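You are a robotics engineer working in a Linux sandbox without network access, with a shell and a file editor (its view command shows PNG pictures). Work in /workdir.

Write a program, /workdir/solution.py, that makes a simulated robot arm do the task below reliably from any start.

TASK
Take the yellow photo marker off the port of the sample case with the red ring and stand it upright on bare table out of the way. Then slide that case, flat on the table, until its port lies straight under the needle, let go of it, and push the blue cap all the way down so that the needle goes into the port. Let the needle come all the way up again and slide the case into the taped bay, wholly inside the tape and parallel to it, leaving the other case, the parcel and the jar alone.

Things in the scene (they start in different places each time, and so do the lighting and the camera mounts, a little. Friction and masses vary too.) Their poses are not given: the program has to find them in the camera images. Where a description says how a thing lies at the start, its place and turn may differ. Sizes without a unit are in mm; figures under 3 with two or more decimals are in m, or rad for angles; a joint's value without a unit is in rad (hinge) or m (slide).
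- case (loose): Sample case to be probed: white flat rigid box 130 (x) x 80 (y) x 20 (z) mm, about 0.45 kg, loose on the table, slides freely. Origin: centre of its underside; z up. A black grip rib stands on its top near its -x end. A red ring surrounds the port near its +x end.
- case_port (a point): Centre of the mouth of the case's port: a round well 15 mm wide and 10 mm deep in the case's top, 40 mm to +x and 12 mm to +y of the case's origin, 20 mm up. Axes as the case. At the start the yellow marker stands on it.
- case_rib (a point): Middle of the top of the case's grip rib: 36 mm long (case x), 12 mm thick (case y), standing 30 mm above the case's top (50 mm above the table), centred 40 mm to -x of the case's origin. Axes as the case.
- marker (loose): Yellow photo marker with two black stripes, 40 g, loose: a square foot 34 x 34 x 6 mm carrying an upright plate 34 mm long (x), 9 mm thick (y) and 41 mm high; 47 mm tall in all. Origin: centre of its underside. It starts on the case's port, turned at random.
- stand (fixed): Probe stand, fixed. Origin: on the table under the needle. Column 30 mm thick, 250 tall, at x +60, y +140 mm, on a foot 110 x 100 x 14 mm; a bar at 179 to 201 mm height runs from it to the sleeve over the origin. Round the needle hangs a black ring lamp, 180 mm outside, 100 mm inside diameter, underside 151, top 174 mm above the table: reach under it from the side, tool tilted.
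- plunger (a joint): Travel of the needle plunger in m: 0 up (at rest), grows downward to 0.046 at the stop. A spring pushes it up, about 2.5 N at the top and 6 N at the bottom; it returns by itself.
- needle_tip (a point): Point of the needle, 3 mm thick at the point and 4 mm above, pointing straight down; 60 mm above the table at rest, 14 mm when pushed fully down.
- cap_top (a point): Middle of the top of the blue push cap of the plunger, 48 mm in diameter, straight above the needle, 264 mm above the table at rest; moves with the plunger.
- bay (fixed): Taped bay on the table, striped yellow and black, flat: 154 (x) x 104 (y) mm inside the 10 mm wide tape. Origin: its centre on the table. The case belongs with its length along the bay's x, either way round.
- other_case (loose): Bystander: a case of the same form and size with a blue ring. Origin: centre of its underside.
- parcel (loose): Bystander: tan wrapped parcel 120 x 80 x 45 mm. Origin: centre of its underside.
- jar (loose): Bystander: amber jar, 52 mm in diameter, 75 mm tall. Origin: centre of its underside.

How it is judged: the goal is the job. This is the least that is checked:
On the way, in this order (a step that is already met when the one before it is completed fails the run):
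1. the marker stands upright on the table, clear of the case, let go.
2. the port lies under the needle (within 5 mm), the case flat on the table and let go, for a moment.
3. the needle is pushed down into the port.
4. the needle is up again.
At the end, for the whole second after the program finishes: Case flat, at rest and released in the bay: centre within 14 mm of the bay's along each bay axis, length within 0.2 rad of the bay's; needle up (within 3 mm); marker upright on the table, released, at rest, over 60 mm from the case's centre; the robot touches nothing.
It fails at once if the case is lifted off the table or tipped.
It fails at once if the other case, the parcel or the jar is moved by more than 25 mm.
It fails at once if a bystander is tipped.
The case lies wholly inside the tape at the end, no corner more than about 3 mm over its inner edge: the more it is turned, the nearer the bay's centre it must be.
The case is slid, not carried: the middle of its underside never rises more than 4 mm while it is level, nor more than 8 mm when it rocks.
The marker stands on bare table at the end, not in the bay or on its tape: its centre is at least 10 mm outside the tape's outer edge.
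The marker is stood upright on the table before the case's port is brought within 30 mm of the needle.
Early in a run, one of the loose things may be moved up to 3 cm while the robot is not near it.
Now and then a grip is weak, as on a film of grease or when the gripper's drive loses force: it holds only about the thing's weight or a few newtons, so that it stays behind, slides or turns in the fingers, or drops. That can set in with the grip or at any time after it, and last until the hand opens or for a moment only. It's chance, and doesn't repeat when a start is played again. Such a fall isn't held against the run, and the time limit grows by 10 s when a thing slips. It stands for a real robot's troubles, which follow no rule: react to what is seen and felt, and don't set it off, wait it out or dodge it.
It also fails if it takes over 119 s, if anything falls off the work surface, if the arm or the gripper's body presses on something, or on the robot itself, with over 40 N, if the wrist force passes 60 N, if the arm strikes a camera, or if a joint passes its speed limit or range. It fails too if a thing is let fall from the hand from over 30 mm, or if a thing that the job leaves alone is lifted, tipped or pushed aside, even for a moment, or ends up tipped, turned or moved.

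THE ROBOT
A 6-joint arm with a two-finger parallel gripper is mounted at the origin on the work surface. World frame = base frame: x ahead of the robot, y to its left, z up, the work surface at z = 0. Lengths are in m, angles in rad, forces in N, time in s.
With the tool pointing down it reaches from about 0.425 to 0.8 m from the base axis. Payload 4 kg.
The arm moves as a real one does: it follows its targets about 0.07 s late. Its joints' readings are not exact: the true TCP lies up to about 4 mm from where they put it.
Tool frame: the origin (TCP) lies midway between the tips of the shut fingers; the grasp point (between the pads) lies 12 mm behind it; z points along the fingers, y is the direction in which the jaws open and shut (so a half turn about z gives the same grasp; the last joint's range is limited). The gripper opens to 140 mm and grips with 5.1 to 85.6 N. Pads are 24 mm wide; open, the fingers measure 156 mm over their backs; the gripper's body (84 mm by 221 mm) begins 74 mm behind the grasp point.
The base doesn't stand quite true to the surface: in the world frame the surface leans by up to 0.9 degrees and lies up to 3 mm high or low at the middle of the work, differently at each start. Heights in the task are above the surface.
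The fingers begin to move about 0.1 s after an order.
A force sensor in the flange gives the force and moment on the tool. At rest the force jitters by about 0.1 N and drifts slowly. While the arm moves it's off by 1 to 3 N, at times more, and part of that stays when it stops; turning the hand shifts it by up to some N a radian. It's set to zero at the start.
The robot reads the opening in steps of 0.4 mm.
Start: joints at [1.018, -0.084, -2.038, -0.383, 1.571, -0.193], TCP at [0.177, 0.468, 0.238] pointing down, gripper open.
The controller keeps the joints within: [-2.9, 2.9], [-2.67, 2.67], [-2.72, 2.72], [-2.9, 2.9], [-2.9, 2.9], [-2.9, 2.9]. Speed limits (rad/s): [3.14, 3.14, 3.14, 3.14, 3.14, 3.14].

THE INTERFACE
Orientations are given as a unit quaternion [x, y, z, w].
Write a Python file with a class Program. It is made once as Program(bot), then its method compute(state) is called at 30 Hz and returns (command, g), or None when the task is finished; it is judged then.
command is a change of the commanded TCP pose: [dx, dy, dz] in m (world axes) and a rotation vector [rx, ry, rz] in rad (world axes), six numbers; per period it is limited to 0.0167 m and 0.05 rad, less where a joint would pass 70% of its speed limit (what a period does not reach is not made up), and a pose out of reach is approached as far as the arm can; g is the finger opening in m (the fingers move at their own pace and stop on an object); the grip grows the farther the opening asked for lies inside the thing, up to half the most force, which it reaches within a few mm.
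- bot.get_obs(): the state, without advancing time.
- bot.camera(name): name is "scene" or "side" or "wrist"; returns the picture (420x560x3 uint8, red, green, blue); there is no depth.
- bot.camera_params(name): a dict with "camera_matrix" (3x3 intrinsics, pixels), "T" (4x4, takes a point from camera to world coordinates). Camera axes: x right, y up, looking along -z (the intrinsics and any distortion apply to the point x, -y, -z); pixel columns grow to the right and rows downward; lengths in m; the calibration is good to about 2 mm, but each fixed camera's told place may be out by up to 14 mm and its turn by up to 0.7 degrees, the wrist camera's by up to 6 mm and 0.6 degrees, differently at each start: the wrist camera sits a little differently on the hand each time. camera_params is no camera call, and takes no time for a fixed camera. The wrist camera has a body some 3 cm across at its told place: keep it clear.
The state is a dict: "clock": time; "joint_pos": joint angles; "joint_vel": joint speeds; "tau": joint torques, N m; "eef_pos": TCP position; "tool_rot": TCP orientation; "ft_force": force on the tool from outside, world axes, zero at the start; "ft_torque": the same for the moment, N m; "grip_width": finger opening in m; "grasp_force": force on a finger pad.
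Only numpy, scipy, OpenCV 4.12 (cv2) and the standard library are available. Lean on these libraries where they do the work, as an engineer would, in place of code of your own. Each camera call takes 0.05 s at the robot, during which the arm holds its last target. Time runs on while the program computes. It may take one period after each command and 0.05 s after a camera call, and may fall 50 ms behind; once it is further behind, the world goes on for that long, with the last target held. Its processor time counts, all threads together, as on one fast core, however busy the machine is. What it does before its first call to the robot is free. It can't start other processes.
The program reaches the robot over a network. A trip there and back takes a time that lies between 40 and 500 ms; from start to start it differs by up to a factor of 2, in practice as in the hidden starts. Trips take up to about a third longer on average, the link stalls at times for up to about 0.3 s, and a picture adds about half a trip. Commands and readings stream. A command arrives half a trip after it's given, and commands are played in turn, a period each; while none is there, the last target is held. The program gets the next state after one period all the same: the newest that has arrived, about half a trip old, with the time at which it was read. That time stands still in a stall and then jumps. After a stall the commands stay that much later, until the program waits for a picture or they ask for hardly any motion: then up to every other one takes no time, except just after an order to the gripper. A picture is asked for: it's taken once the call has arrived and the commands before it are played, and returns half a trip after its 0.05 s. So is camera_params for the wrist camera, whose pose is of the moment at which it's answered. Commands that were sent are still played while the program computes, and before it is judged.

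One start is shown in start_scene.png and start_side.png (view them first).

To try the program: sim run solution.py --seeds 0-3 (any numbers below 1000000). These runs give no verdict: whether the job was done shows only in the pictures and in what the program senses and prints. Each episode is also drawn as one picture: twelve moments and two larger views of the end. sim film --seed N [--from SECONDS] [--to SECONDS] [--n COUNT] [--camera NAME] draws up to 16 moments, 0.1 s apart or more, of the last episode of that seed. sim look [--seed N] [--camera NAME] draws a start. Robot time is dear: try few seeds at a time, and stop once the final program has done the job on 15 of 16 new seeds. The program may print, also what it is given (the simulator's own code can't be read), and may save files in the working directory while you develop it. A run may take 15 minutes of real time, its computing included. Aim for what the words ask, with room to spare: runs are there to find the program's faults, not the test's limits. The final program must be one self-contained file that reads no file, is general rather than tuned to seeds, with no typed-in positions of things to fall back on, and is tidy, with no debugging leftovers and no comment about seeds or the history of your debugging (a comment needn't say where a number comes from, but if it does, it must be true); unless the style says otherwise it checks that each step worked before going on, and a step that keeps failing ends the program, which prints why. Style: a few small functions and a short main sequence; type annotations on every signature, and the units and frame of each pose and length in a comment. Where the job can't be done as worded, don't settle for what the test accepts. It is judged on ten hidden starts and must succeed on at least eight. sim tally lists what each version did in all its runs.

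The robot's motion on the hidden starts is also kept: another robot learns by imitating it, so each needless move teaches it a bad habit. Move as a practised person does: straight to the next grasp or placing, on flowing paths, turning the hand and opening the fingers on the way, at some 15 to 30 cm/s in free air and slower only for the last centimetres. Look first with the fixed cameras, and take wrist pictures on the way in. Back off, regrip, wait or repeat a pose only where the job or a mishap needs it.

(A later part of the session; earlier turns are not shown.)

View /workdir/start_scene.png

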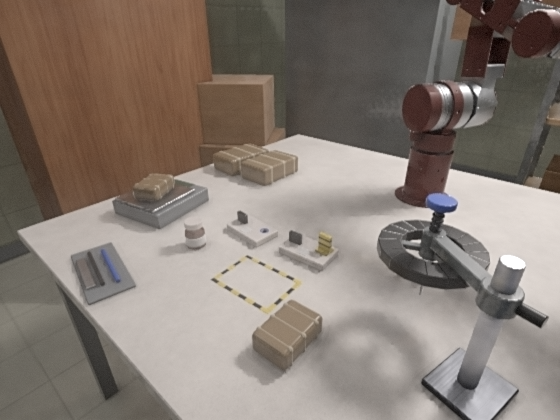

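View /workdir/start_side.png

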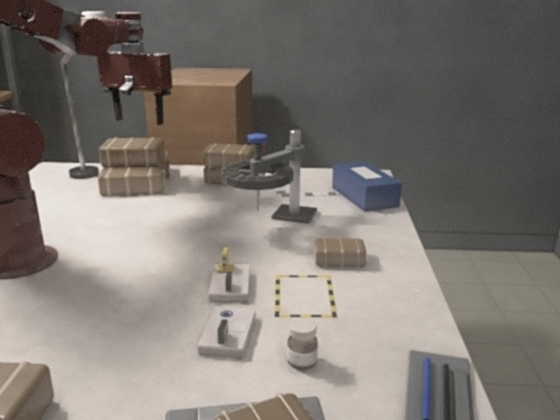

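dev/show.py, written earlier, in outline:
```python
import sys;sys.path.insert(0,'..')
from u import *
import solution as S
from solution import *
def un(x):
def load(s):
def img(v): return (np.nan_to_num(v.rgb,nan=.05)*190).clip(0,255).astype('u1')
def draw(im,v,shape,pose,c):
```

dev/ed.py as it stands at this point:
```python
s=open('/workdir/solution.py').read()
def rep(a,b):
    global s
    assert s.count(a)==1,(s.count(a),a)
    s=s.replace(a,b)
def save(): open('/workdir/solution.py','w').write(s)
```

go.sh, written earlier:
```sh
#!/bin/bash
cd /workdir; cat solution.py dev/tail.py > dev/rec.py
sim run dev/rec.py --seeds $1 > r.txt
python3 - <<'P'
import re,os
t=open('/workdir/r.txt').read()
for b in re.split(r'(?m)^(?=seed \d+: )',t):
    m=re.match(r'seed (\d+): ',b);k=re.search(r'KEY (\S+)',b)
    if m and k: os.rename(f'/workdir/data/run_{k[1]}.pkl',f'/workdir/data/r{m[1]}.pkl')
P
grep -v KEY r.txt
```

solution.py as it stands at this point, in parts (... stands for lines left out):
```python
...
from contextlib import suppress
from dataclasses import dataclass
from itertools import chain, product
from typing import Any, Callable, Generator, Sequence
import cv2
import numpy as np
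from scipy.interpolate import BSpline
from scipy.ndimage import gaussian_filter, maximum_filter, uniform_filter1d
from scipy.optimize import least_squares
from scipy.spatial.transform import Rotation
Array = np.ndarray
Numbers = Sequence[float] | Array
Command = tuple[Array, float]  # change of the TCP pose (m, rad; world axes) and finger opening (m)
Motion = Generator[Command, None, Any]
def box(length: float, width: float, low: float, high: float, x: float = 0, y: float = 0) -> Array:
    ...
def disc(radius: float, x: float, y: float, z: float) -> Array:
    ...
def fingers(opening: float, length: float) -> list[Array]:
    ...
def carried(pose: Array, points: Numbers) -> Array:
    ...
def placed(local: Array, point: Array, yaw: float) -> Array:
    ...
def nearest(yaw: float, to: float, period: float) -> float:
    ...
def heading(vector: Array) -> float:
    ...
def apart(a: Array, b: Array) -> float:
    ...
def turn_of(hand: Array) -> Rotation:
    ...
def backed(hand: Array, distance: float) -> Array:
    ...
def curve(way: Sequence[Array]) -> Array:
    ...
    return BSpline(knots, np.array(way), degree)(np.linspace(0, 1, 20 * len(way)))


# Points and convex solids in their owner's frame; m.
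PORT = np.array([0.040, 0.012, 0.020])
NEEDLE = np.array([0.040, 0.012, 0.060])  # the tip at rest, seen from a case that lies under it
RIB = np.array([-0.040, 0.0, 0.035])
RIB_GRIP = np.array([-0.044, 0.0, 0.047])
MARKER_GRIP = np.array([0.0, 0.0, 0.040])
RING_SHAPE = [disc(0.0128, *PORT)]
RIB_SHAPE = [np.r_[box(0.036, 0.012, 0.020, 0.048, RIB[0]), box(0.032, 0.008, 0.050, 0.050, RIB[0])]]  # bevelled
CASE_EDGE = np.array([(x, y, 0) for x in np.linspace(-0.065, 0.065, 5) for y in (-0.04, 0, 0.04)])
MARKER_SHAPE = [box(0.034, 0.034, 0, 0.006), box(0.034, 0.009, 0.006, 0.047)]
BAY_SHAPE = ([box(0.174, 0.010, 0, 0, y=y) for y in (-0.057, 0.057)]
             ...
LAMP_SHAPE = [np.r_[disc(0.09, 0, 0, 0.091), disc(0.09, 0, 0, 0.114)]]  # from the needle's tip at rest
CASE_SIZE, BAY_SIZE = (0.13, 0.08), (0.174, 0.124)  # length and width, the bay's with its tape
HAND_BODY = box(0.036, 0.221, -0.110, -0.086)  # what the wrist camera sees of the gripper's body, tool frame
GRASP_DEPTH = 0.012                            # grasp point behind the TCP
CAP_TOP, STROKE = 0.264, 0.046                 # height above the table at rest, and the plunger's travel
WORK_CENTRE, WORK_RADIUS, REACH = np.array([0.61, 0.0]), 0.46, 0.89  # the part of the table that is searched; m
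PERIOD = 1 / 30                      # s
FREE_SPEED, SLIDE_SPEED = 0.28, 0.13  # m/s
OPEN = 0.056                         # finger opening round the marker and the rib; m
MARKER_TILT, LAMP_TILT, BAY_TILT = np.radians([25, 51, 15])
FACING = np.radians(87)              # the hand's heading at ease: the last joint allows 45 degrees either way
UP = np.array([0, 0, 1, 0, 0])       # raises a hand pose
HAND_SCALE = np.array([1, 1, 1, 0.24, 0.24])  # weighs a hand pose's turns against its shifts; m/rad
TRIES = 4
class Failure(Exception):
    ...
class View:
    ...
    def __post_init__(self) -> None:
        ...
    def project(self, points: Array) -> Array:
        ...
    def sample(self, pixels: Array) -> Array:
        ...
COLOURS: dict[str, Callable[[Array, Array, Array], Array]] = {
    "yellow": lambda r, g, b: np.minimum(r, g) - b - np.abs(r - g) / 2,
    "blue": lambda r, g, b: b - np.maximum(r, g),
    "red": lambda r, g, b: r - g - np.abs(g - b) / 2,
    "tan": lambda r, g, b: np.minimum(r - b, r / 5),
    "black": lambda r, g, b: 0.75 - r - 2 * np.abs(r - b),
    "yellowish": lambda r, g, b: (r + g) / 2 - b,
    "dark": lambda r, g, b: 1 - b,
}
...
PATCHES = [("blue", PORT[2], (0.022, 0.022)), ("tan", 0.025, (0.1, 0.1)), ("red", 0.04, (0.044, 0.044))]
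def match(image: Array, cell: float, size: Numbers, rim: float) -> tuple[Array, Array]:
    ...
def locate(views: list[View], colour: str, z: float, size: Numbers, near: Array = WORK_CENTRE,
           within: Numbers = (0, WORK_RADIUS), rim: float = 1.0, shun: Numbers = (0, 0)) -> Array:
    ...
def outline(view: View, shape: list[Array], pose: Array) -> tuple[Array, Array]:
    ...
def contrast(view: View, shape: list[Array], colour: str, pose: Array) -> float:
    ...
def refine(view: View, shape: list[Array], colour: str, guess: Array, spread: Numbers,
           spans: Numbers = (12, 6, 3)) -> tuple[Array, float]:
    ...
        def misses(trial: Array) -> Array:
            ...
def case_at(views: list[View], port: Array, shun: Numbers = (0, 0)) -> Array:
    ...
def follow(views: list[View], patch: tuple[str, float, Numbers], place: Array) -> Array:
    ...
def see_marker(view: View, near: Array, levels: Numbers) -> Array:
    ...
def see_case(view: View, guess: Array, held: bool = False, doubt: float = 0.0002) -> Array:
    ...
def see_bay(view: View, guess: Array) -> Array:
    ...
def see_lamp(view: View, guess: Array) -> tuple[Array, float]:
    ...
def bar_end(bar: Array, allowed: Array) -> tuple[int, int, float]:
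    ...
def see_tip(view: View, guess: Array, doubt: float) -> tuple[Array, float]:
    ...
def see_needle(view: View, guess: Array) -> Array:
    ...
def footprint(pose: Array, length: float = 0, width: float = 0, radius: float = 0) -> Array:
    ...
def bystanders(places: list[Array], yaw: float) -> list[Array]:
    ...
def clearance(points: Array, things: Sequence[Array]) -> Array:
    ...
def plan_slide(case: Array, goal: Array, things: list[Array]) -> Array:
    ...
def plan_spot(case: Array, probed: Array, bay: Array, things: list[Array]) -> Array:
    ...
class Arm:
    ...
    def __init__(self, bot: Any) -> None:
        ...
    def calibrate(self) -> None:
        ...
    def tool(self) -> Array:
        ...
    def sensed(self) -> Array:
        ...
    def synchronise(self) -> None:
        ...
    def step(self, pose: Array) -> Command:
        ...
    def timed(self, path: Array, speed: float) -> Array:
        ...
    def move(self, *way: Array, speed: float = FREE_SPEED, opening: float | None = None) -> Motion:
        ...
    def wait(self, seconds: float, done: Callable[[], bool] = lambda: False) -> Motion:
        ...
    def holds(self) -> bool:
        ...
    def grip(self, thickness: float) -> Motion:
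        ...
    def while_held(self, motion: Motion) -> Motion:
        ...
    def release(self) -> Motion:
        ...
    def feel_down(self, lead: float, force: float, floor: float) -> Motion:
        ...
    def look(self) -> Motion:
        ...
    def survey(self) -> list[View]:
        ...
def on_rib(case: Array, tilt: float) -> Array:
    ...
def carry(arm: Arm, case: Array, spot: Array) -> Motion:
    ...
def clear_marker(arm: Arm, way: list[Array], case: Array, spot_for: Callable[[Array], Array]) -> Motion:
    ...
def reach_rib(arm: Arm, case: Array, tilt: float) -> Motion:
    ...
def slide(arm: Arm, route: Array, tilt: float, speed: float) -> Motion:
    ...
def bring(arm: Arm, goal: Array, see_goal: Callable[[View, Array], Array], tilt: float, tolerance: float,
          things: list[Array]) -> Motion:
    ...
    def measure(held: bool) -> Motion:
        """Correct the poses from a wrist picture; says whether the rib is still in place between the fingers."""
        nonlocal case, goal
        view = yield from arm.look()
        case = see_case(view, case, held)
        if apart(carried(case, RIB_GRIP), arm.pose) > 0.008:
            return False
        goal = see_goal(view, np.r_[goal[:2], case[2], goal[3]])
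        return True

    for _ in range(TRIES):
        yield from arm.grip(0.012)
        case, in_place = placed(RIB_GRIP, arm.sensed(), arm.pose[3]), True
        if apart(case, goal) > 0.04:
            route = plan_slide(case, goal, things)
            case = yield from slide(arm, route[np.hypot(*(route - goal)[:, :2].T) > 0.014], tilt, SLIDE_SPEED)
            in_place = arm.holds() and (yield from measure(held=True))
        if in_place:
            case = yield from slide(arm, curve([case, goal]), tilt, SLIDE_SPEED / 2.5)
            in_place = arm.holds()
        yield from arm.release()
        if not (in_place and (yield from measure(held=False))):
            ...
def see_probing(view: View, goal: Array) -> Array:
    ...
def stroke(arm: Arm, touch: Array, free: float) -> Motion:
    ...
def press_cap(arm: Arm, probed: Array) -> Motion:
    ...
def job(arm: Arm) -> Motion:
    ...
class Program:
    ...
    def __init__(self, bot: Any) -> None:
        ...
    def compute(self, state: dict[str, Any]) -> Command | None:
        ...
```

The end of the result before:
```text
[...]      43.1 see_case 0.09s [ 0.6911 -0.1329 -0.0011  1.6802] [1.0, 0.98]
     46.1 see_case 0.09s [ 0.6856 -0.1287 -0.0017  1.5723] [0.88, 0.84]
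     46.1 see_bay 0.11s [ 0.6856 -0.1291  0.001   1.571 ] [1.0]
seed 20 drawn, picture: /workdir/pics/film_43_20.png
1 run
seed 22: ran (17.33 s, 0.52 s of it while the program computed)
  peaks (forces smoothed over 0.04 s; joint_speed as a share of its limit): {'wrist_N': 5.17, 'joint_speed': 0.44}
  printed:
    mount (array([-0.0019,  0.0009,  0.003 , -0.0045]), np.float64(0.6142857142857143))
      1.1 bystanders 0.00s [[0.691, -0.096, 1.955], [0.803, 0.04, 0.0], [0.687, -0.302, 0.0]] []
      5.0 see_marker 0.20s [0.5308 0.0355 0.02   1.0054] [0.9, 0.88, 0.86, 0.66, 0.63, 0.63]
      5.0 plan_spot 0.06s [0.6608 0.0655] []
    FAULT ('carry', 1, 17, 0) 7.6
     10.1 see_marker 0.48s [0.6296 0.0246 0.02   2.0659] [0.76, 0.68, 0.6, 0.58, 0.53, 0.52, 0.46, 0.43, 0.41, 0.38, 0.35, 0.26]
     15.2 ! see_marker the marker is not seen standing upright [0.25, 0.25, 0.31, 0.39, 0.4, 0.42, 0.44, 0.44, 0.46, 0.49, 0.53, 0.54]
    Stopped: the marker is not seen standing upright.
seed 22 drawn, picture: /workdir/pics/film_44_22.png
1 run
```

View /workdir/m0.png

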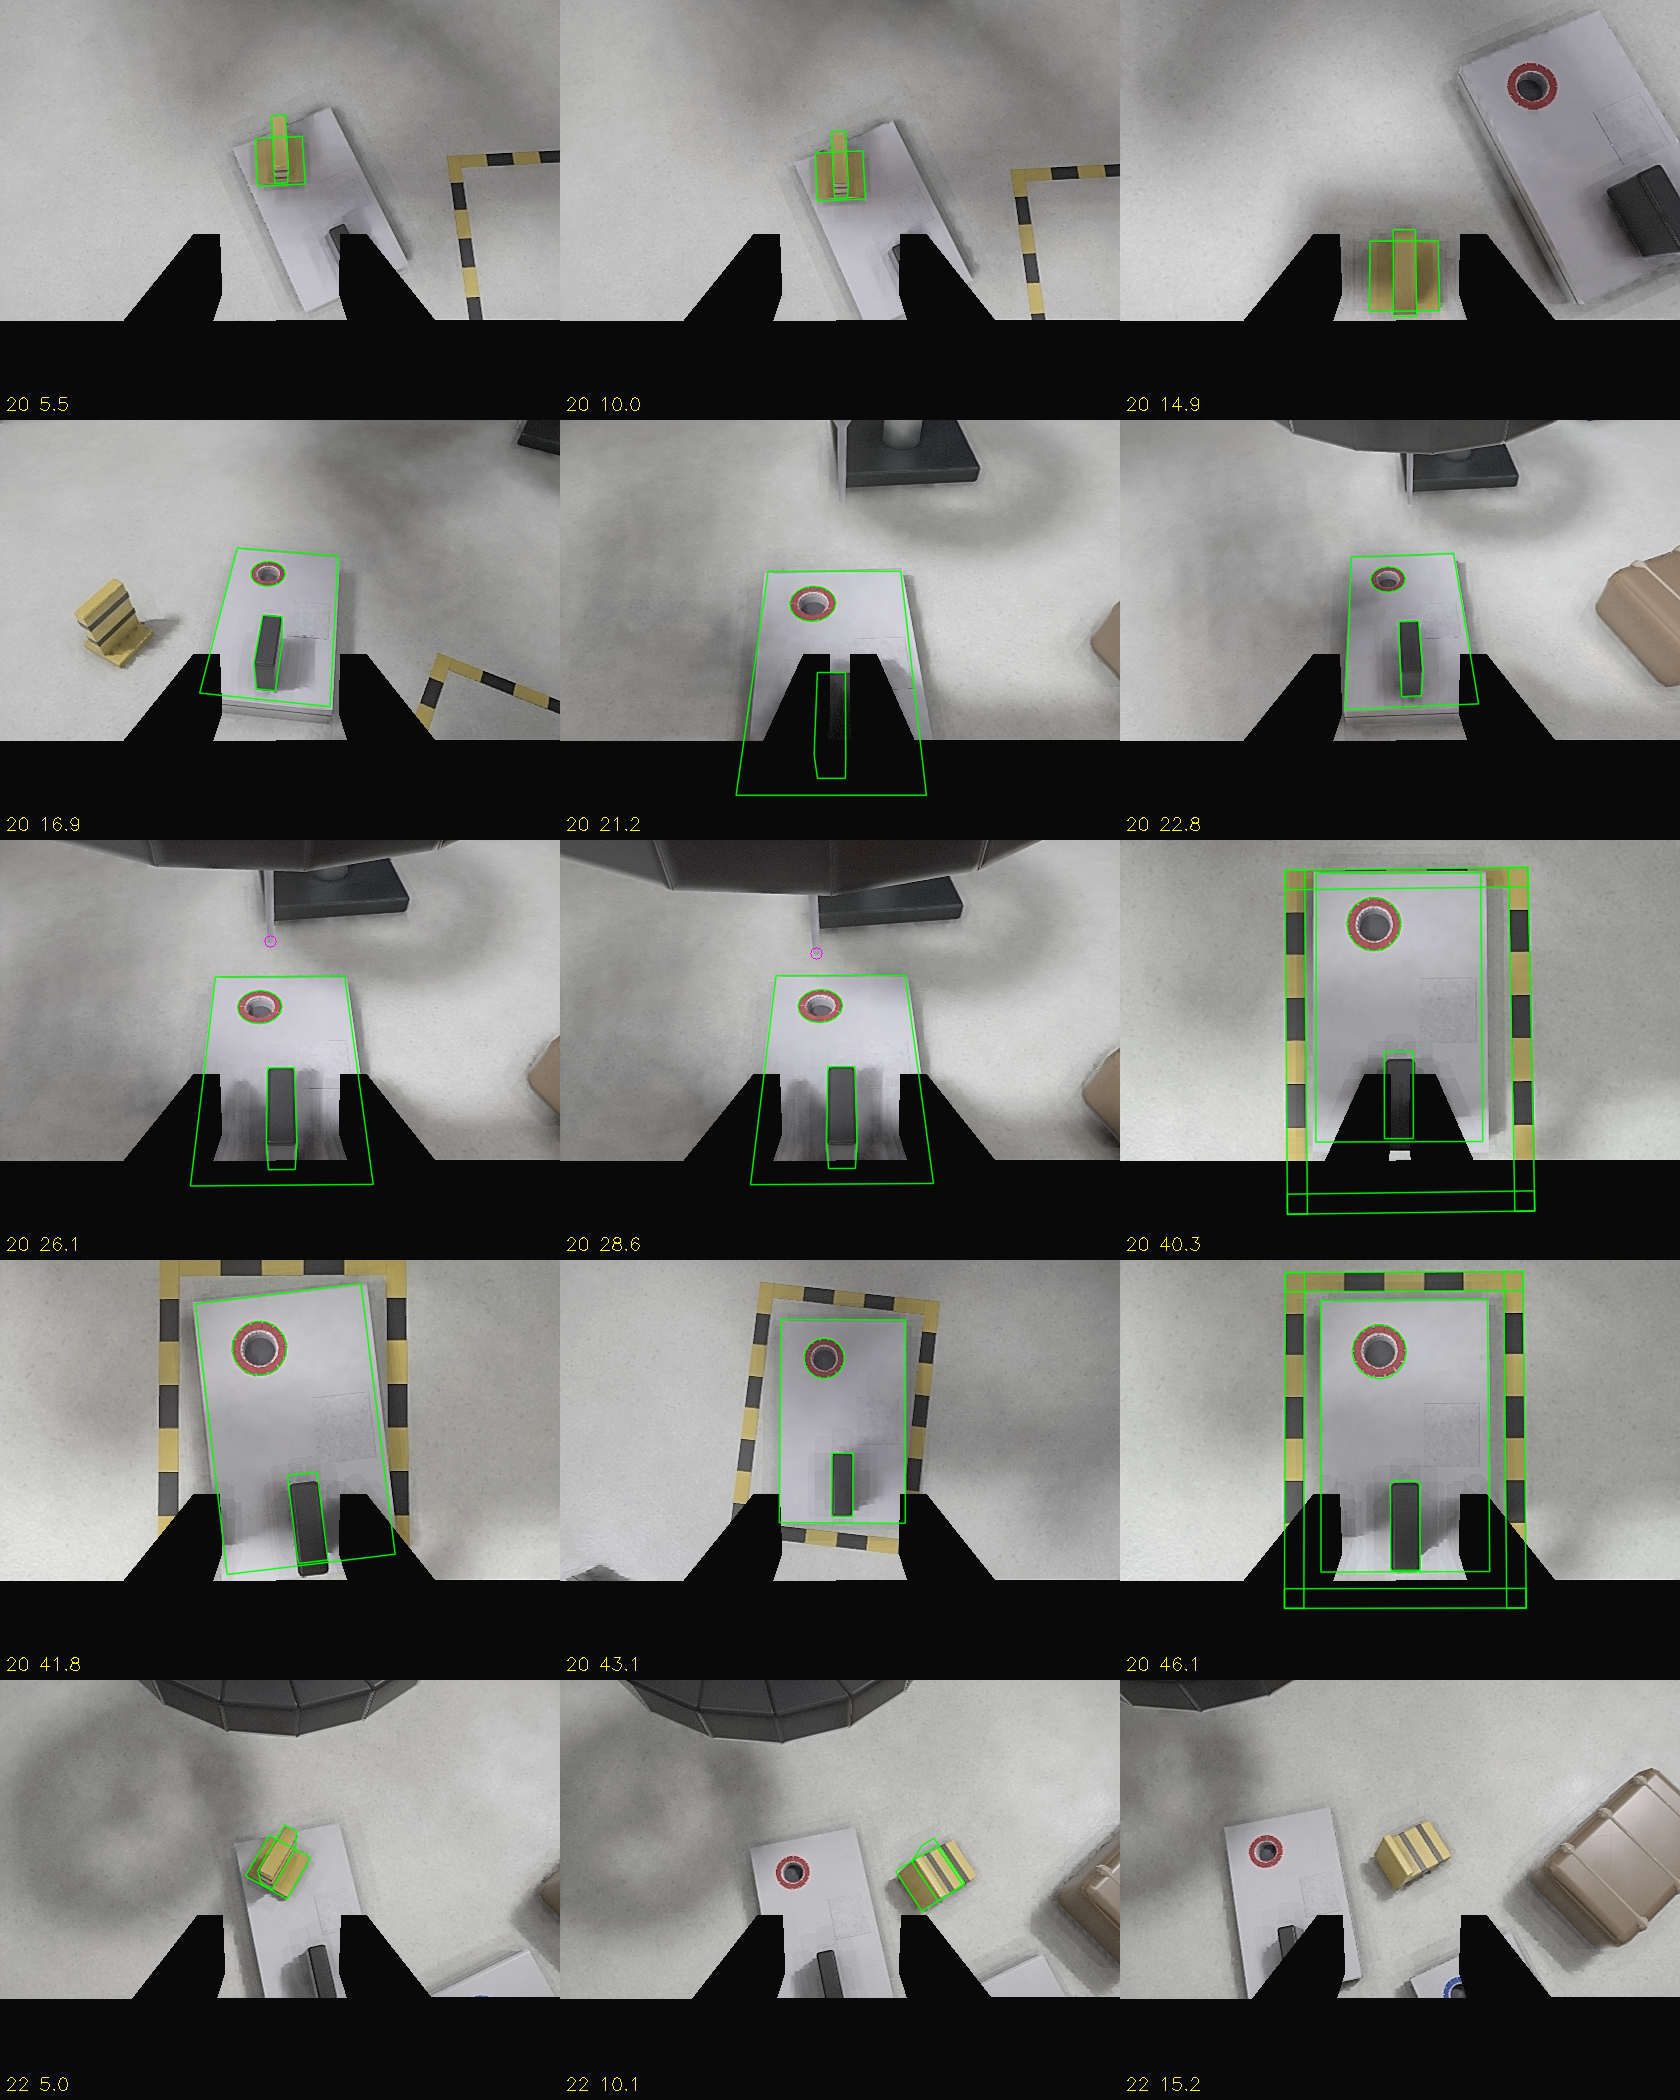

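```bash
cd /workdir/dev && cat > t14.py <<'E'
from show import *
out=[]
for s in sys.argv[1:]:
    cs=[c for c in load(s)['calls'] if c[0]=='see_case']
    if not cs: continue
    n,t,a,k,r,f=cs[0]
    v,g=un(a)[:2];p=see_case(v,g*(1,1,0,1),doubt=.005);K=2
    print(s,(g*[1e3,1e3,1e3,57.3]).round(1),(p*[1e3,1e3,1e3,57.3]).round(1))
    x0,y0=(v.project(carried(p,(0,0,.02)))-(95,100)).astype(int).clip(0)
    im=cv2.resize(np.pad(img(v),((0,200),(0,200),(0,0)))[y0:y0+220,x0:x0+190],None,fx=K,fy=K,interpolation=cv2.INTER_CUBIC)
    for sh in CASE_SHAPE+[box(.13,.08,.02,.02)]: cv2.polylines(im,[((cv2.convexHull(v.project(carried(p,sh)).astype('f4'))-(x0,y0)+.5)*K).astype('i4')],True,(0,255,0),1)
    cv2.putText(im,s,(5,20),0,.6,(255,0,0));out.append(im)
sheet(out,5)
E
python3 t14.py 20 21 1 2 3 4 5 6 7 8 9 10 11 12 13 14
cat > t15.py <<'E'
from show import *
for s in sys.argv[1:]:
    L=load(s);o=f'{s}: '
    for key in('carry','slide'):
        f=np.array([st['grasp_force'] for st,p,m,g,name in L['st'] if key in name])
        if len(f): o+=f'{key} force p5 {np.percentile(f,5):.1f} med {np.median(f):.1f}; '
    for n,t,a,k,r,f in L['calls']:
        if n=='see_case' and len(a)>2 and a[2] and r is not None: o+=f' slip {((r-a[1])[:2]*1e3).round(1)}'
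    print(o)
E
python3 t15.py 0 1 2 3 4 5 6 7 8 9 10 11 12 13 14
```

View /workdir/m0.png

```text
20 [520.1 -76.8  -0.  118. ] [516.2 -76.1  -5.6 111.3]
21 [516.5 -22.5  -0.   65.8] [518.7 -21.2  -0.3  66.8]
1 [533.8 -59.8  -0.   96.4] [531.9 -60.   -1.1  92.4]
2 [556.5 -32.1   0.   66.2] [558.  -32.   -2.4  66.2]
3 [ 534.2 -108.4    0.    69. ] [ 536.9 -106.1   -7.9   70.7]
4 [568.2 -84.9   0.   78.2] [568.8 -75.   -1.8  76.1]
5 [ 446.1 -102.8    0.    69.9] [448.5 -97.9  -3.   69.6]
6 [535.8 -59.2   0.   91.3] [533.7 -50.2  -0.9  88.9]
7 [516.  -70.2   0.   86.8] [520.3 -72.2  -4.4  90.2]
8 [ 509.6 -126.7    0.    71. ] [ 512.7 -119.8   -6.5   70.8]
9 [557.4 -67.7   0.   88.1] [558.7 -70.7  -0.7  87.5]
10 [ 483.8 -139.     0.    87.8] [ 482.2 -137.9    0.6   84.7]
11 [535.3 -44.   -0.1  60.5] [537.1 -41.2  -6.5  60.2]
12 [ 461.1 -133.7   -0.1   66.1] [ 464.4 -131.    -3.2   68.9]
13 [487.5 -93.6   0.   63.9] [491.1 -86.2   1.   63.5]
14 [565.5 -84.4   0.   95. ] [568.9 -81.5  -2.7  97.6]
0: slide force p5 17.5 med 18.0; 
1: carry force p5 18.2 med 18.2; slide force p5 19.7 med 20.5;  slip [-0.3 -0.1] slip [-0.1  3.3]
2: carry force p5 15.9 med 16.0; slide force p5 17.6 med 17.7;  slip [0.  0.8] slip [-1.2 -1.3]
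3: carry force p5 18.0 med 18.0; slide force p5 17.8 med 18.0;  slip [-0.5  0.6] slip [-1.3 -0.4]
4: carry force p5 18.2 med 18.2; slide force p5 19.2 med 20.2;  slip [-0.9 -0.6] slip [-0.  -0.4]
5: carry force p5 18.4 med 18.4; slide force p5 17.6 med 17.9;  slip [0.1 2.3] slip [-0.3  0.9]
6: carry force p5 18.2 med 18.2; slide force p5 18.4 med 20.2;  slip [-0.3 -0.6] slip [-0.4 -0.3]
7: carry force p5 18.2 med 18.2; slide force p5 17.8 med 17.9;  slip [-0.5  1.1] slip [-1.8 -0.7]
8: carry force p5 18.3 med 18.3; slide force p5 19.4 med 20.0;  slip [-2.   0.9] slip [-2.8 -0.2]
9: carry force p5 18.2 med 18.2; slide force p5 18.6 med 19.1;  slip [-0.7 -0.9] slip [-0.3  1.4]
10: carry force p5 18.2 med 18.2; slide force p5 18.8 med 19.2;  slip [-0.3 -0.3] slip [-0.7  0.2]
11: carry force p5 18.1 med 18.1; slide force p5 17.6 med 17.8;  slip [0.1 0.2] slip [-0.6  4.2]
12: carry force p5 17.6 med 18.2; slide force p5 17.7 med 17.8;  slip [-0.4  0.3] slip [0.4 3.8]
13: carry force p5 18.2 med 18.2; slide force p5 17.8 med 18.7;  slip [-0.3  0.7] slip [-0.6  0.2]
14: carry force p5 18.2 med 18.2; slide force p5 17.4 med 17.5;  slip [-0.4 -0.9] slip [0.5 1.8]
```

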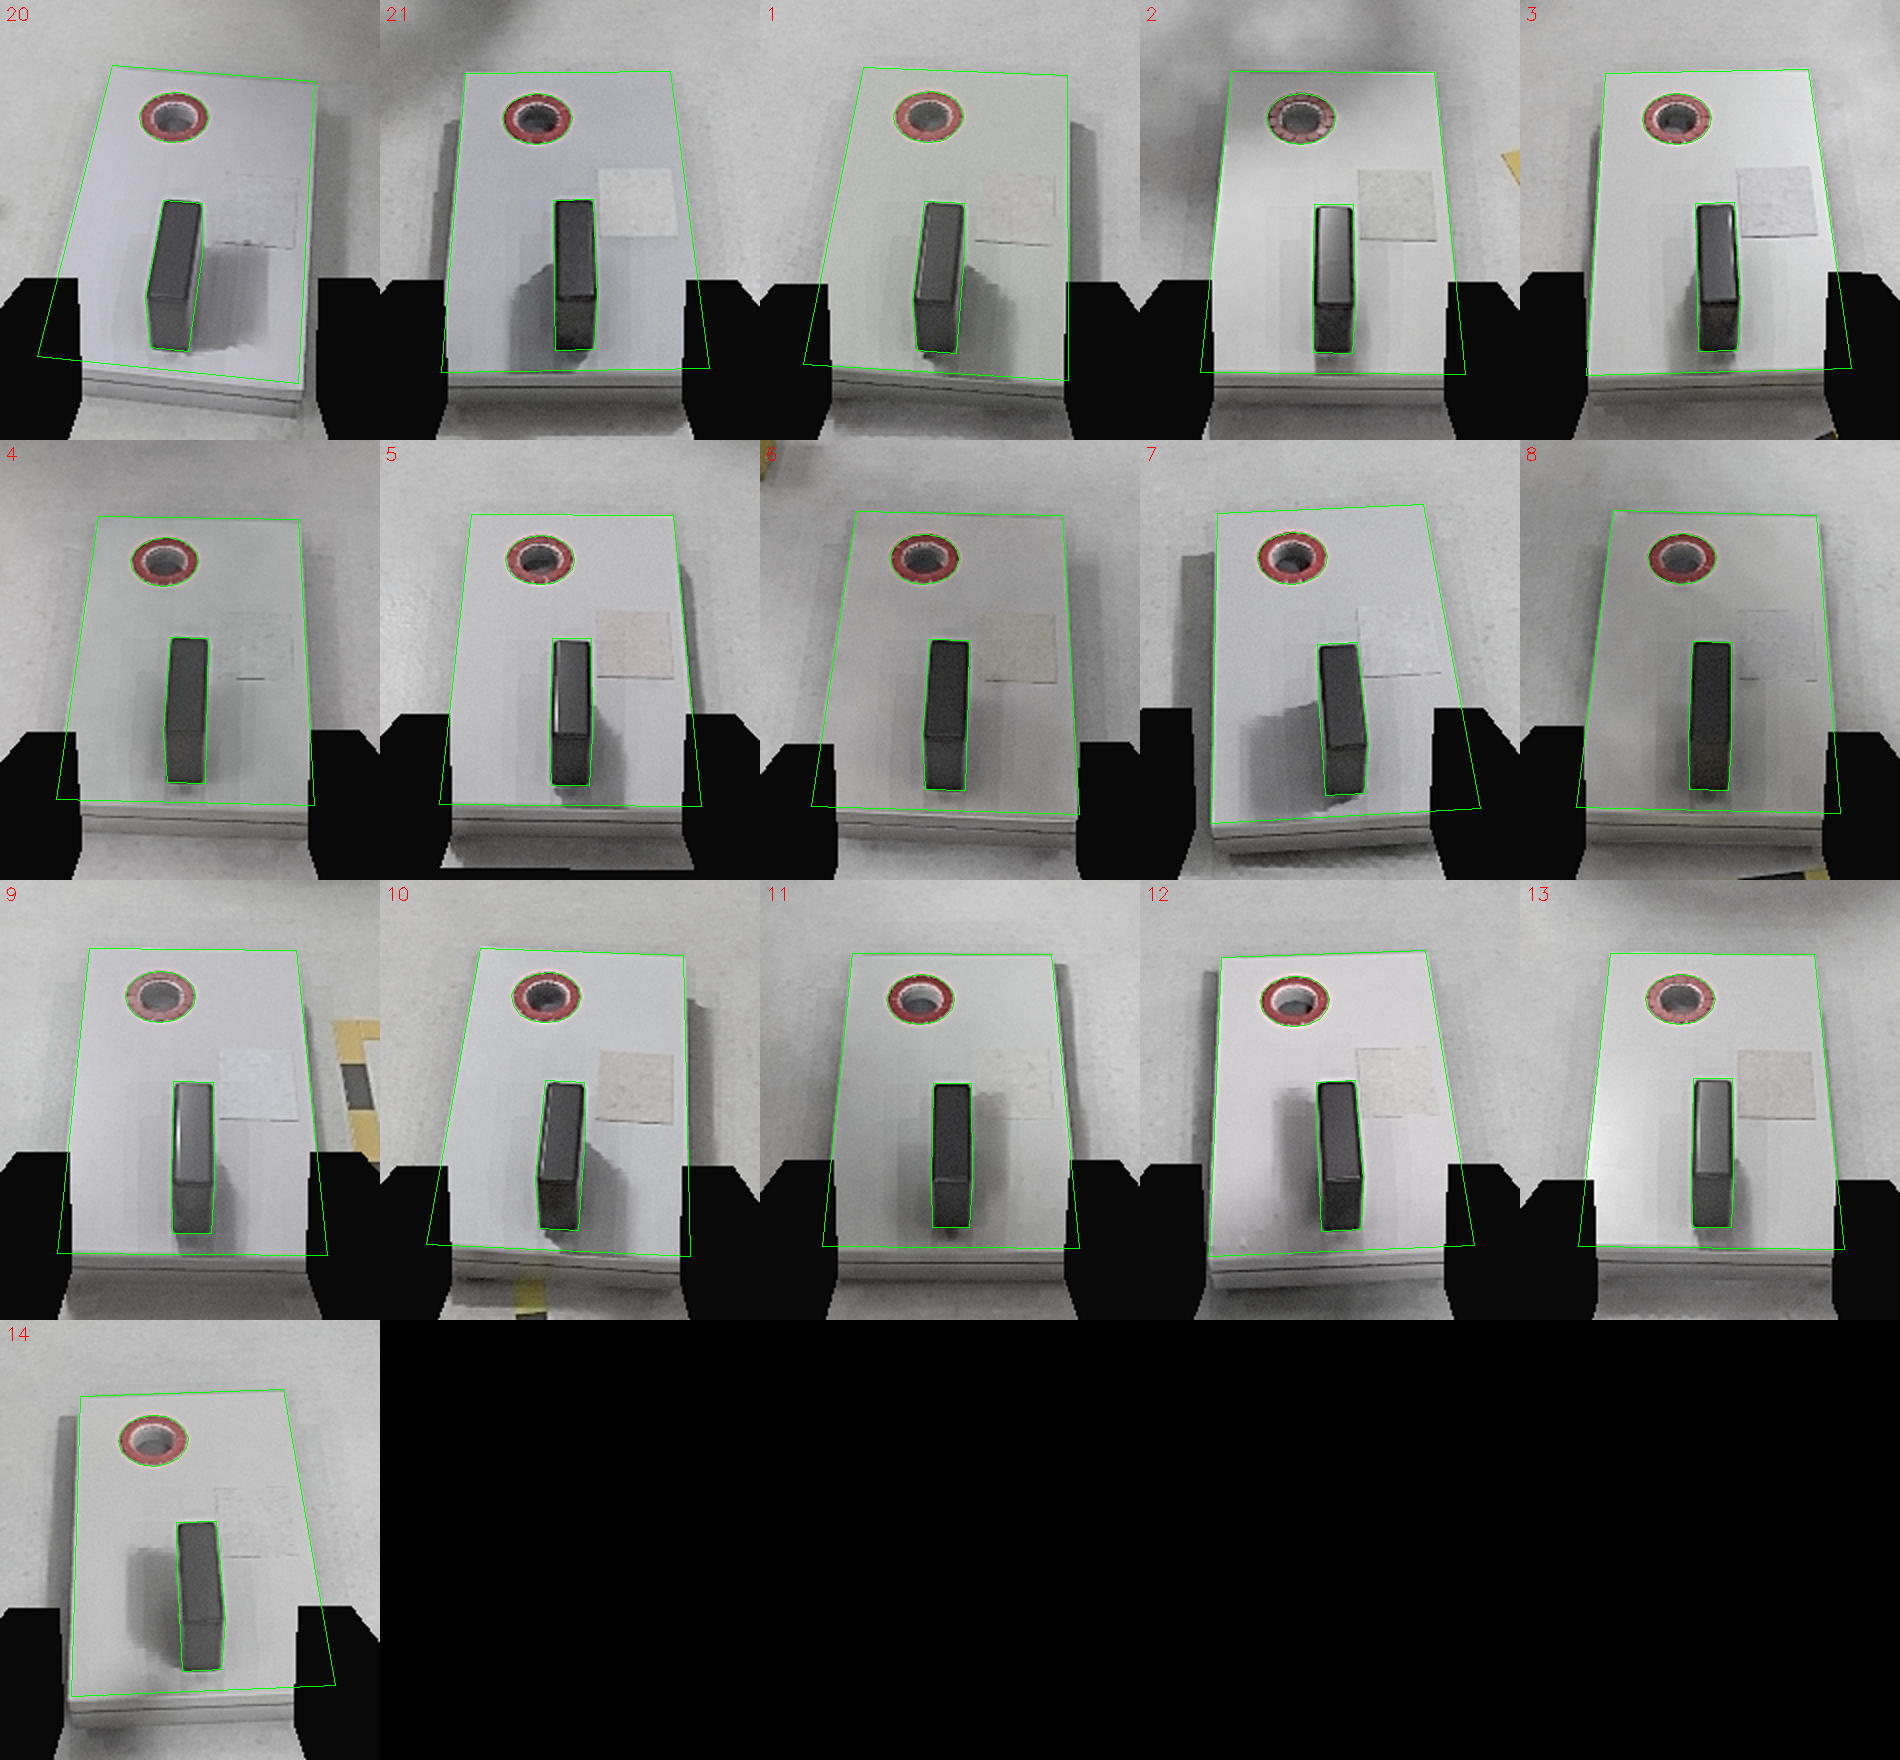

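```bash
cd /workdir/dev && python3 - <<'E'
import ed
from ed import rep,save
rep('''            in_place = arm.holds()
        yield from arm.release()
''','''            in_place = arm.holds()
        yield arm.step(arm.pose + 0.0012 * UP)  # stop pressing down, or the opening fingers may drag the case
        yield from arm.release()
''')
rep('RIB_GRIP = np.array([-0.044, 0.0, 0.047])','RIB_GRIP = np.array([-0.044, 0.0, 0.048])')
save()
E
echo "[('carry',1,27,0),('slide',2,2,5)]" > FAULT; ./gof.sh 22 | cut -c1-170; ./go.sh 20 | cut -c1-170; python3 show.py 22 20
```

View /workdir/m0.png

```text
seed 22: ran (41.51 s, 0.63 s of it while the program computed)
  peaks (forces smoothed over 0.04 s; joint_speed as a share of its limit): {'wrist_N': 22.58, 'joint_speed': 0.44}
  printed:
    mount (array([-0.0019,  0.0009,  0.003 , -0.0045]), np.float64(0.6142857142857143))
      1.1 bystanders 0.00s [[0.691, -0.096, 1.955], [0.803, 0.04, 0.0], [0.687, -0.302, 0.0]] []
      4.7 see_marker 0.26s [0.5312 0.0354 0.02   0.999 ] [0.95, 0.9, 0.83, 0.65, 0.65, 0.63]
      4.7 plan_spot 0.07s [0.6612 0.0654] []
    FAULT ('carry', 1, 27, 0) 7.7
     10.9 see_marker 0.38s [ 0.6592  0.0362 -0.      1.8514] [0.94, 0.92, 0.66, 0.48, 0.42, 0.41, 0.41, 0.4, 0.35, 0.29, 0.23, 0.21]
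     15.2 felt True z 40.1
     15.8 see_marker 0.18s [ 0.6627  0.066  -0.0001  1.5167] [0.93, 0.89, 0.58, 0.26, 0.23, 0.22]
     17.8 see_case 0.13s [ 0.5502 -0.0009 -0.0026  1.7272] [0.95, 0.86]
     21.1 see_case 0.03s [ 0.5437  0.1116 -0.003   1.4857] [1.0]
     21.1 see_needle 0.22s [0.5373 0.157  0.0571] [0.67, 0.64, 0.43]
    FAULT ('slide', 2, 2, 5) 21.2
     22.4 see_case 0.09s [ 0.5441  0.1126 -0.0035  1.4777] [1.0, 0.93]
     22.4 see_needle 0.19s [0.5371 0.157  0.0566] [0.6, 0.56, 0.48]
     24.8 see_case 0.09s [ 0.5439  0.1164 -0.0038  1.4591] [1.0, 0.91]
     24.8 see_needle 0.19s [0.5372 0.1578 0.0563] [0.64, 0.59, 0.46]
     28.8 felt True z 231.1
    PRESS 46.3
     32.4 bystanders 0.00s [[0.691, -0.093, 1.955], [0.8, 0.037, 0.0], [0.685, -0.303, 0.0]] []
     37.0 see_case 0.03s [ 0.5153 -0.2613 -0.0053  1.5664] [0.88]
     37.0 see_bay 0.16s [ 0.5233 -0.288  -0.0009  1.5657] [0.76]
     38.7 see_case 0.08s [ 0.5238 -0.2881 -0.0053  1.5722] [0.91, 0.82]
     38.7 see_bay 0.09s [ 0.5237 -0.2877  0.      1.5651] [0.99]
seed 22 drawn, picture: /workdir/pics/film_45_22.png
1 run
seed 20: ran (35.38 s, 0.7 s of it while the program computed)
  peaks (forces smoothed over 0.04 s; joint_speed as a share of its limit): {'wrist_N': 17.56, 'joint_speed': 0.67}
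  printed:
    mount (array([-0.0001,  0.    , -0.0016, -0.0026]), np.float64(0.5972222222222222))
      1.5 bystanders 0.00s [[0.538, -0.331, 1.13], [0.817, 0.08, 0.0], [0.668, -0.334, 0.0]] []
      5.6 see_marker 0.16s [ 0.4908 -0.0472  0.02    1.5701] [0.98, 0.98, 0.96, 0.46, 0.45, 0.45]
      5.6 plan_spot 0.04s [ 0.4108 -0.1272] []
      9.9 felt True z 40.9
     10.8 see_marker 0.18s [ 0.413  -0.1271 -0.0001  1.5235] [0.96, 0.6, 0.21, 0.2, 0.16, 0.16]
     12.8 see_case 0.09s [ 0.5163 -0.0766 -0.0051  1.9434] [0.95, 0.79]
     17.2 see_case 0.02s [ 0.606  0.112 -0.006  1.451] [1.0]
     17.2 see_needle 0.09s [0.6146 0.174  0.054 ] [1.0, 0.8, 0.65]
     18.9 see_case 0.08s [ 0.6207  0.1336 -0.0062  1.4245] [1.0, 0.98]
     18.9 see_needle 0.17s [0.6147 0.1745 0.0539] [0.69, 0.68, 0.66]
     23.1 felt True z 231.1
    PRESS 45.9
     26.8 bystanders 0.00s [[0.536, -0.33, 1.13], [0.82, 0.081, 0.0], [0.668, -0.336, 0.0]] []
     30.8 see_case 0.03s [ 0.6803 -0.1146 -0.0066  1.5612] [0.94]
     30.8 see_bay 0.10s [ 0.6851 -0.1288  0.0004  1.5703] [0.88]
     32.3 see_case 0.07s [ 0.6862 -0.1281 -0.0066  1.5751] [0.97, 0.84]
     32.3 see_bay 0.10s [ 0.686  -0.1287  0.0012  1.5704] [1.0]
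seed 20 drawn, picture: /workdir/pics/film_46_20.png
1 run
```

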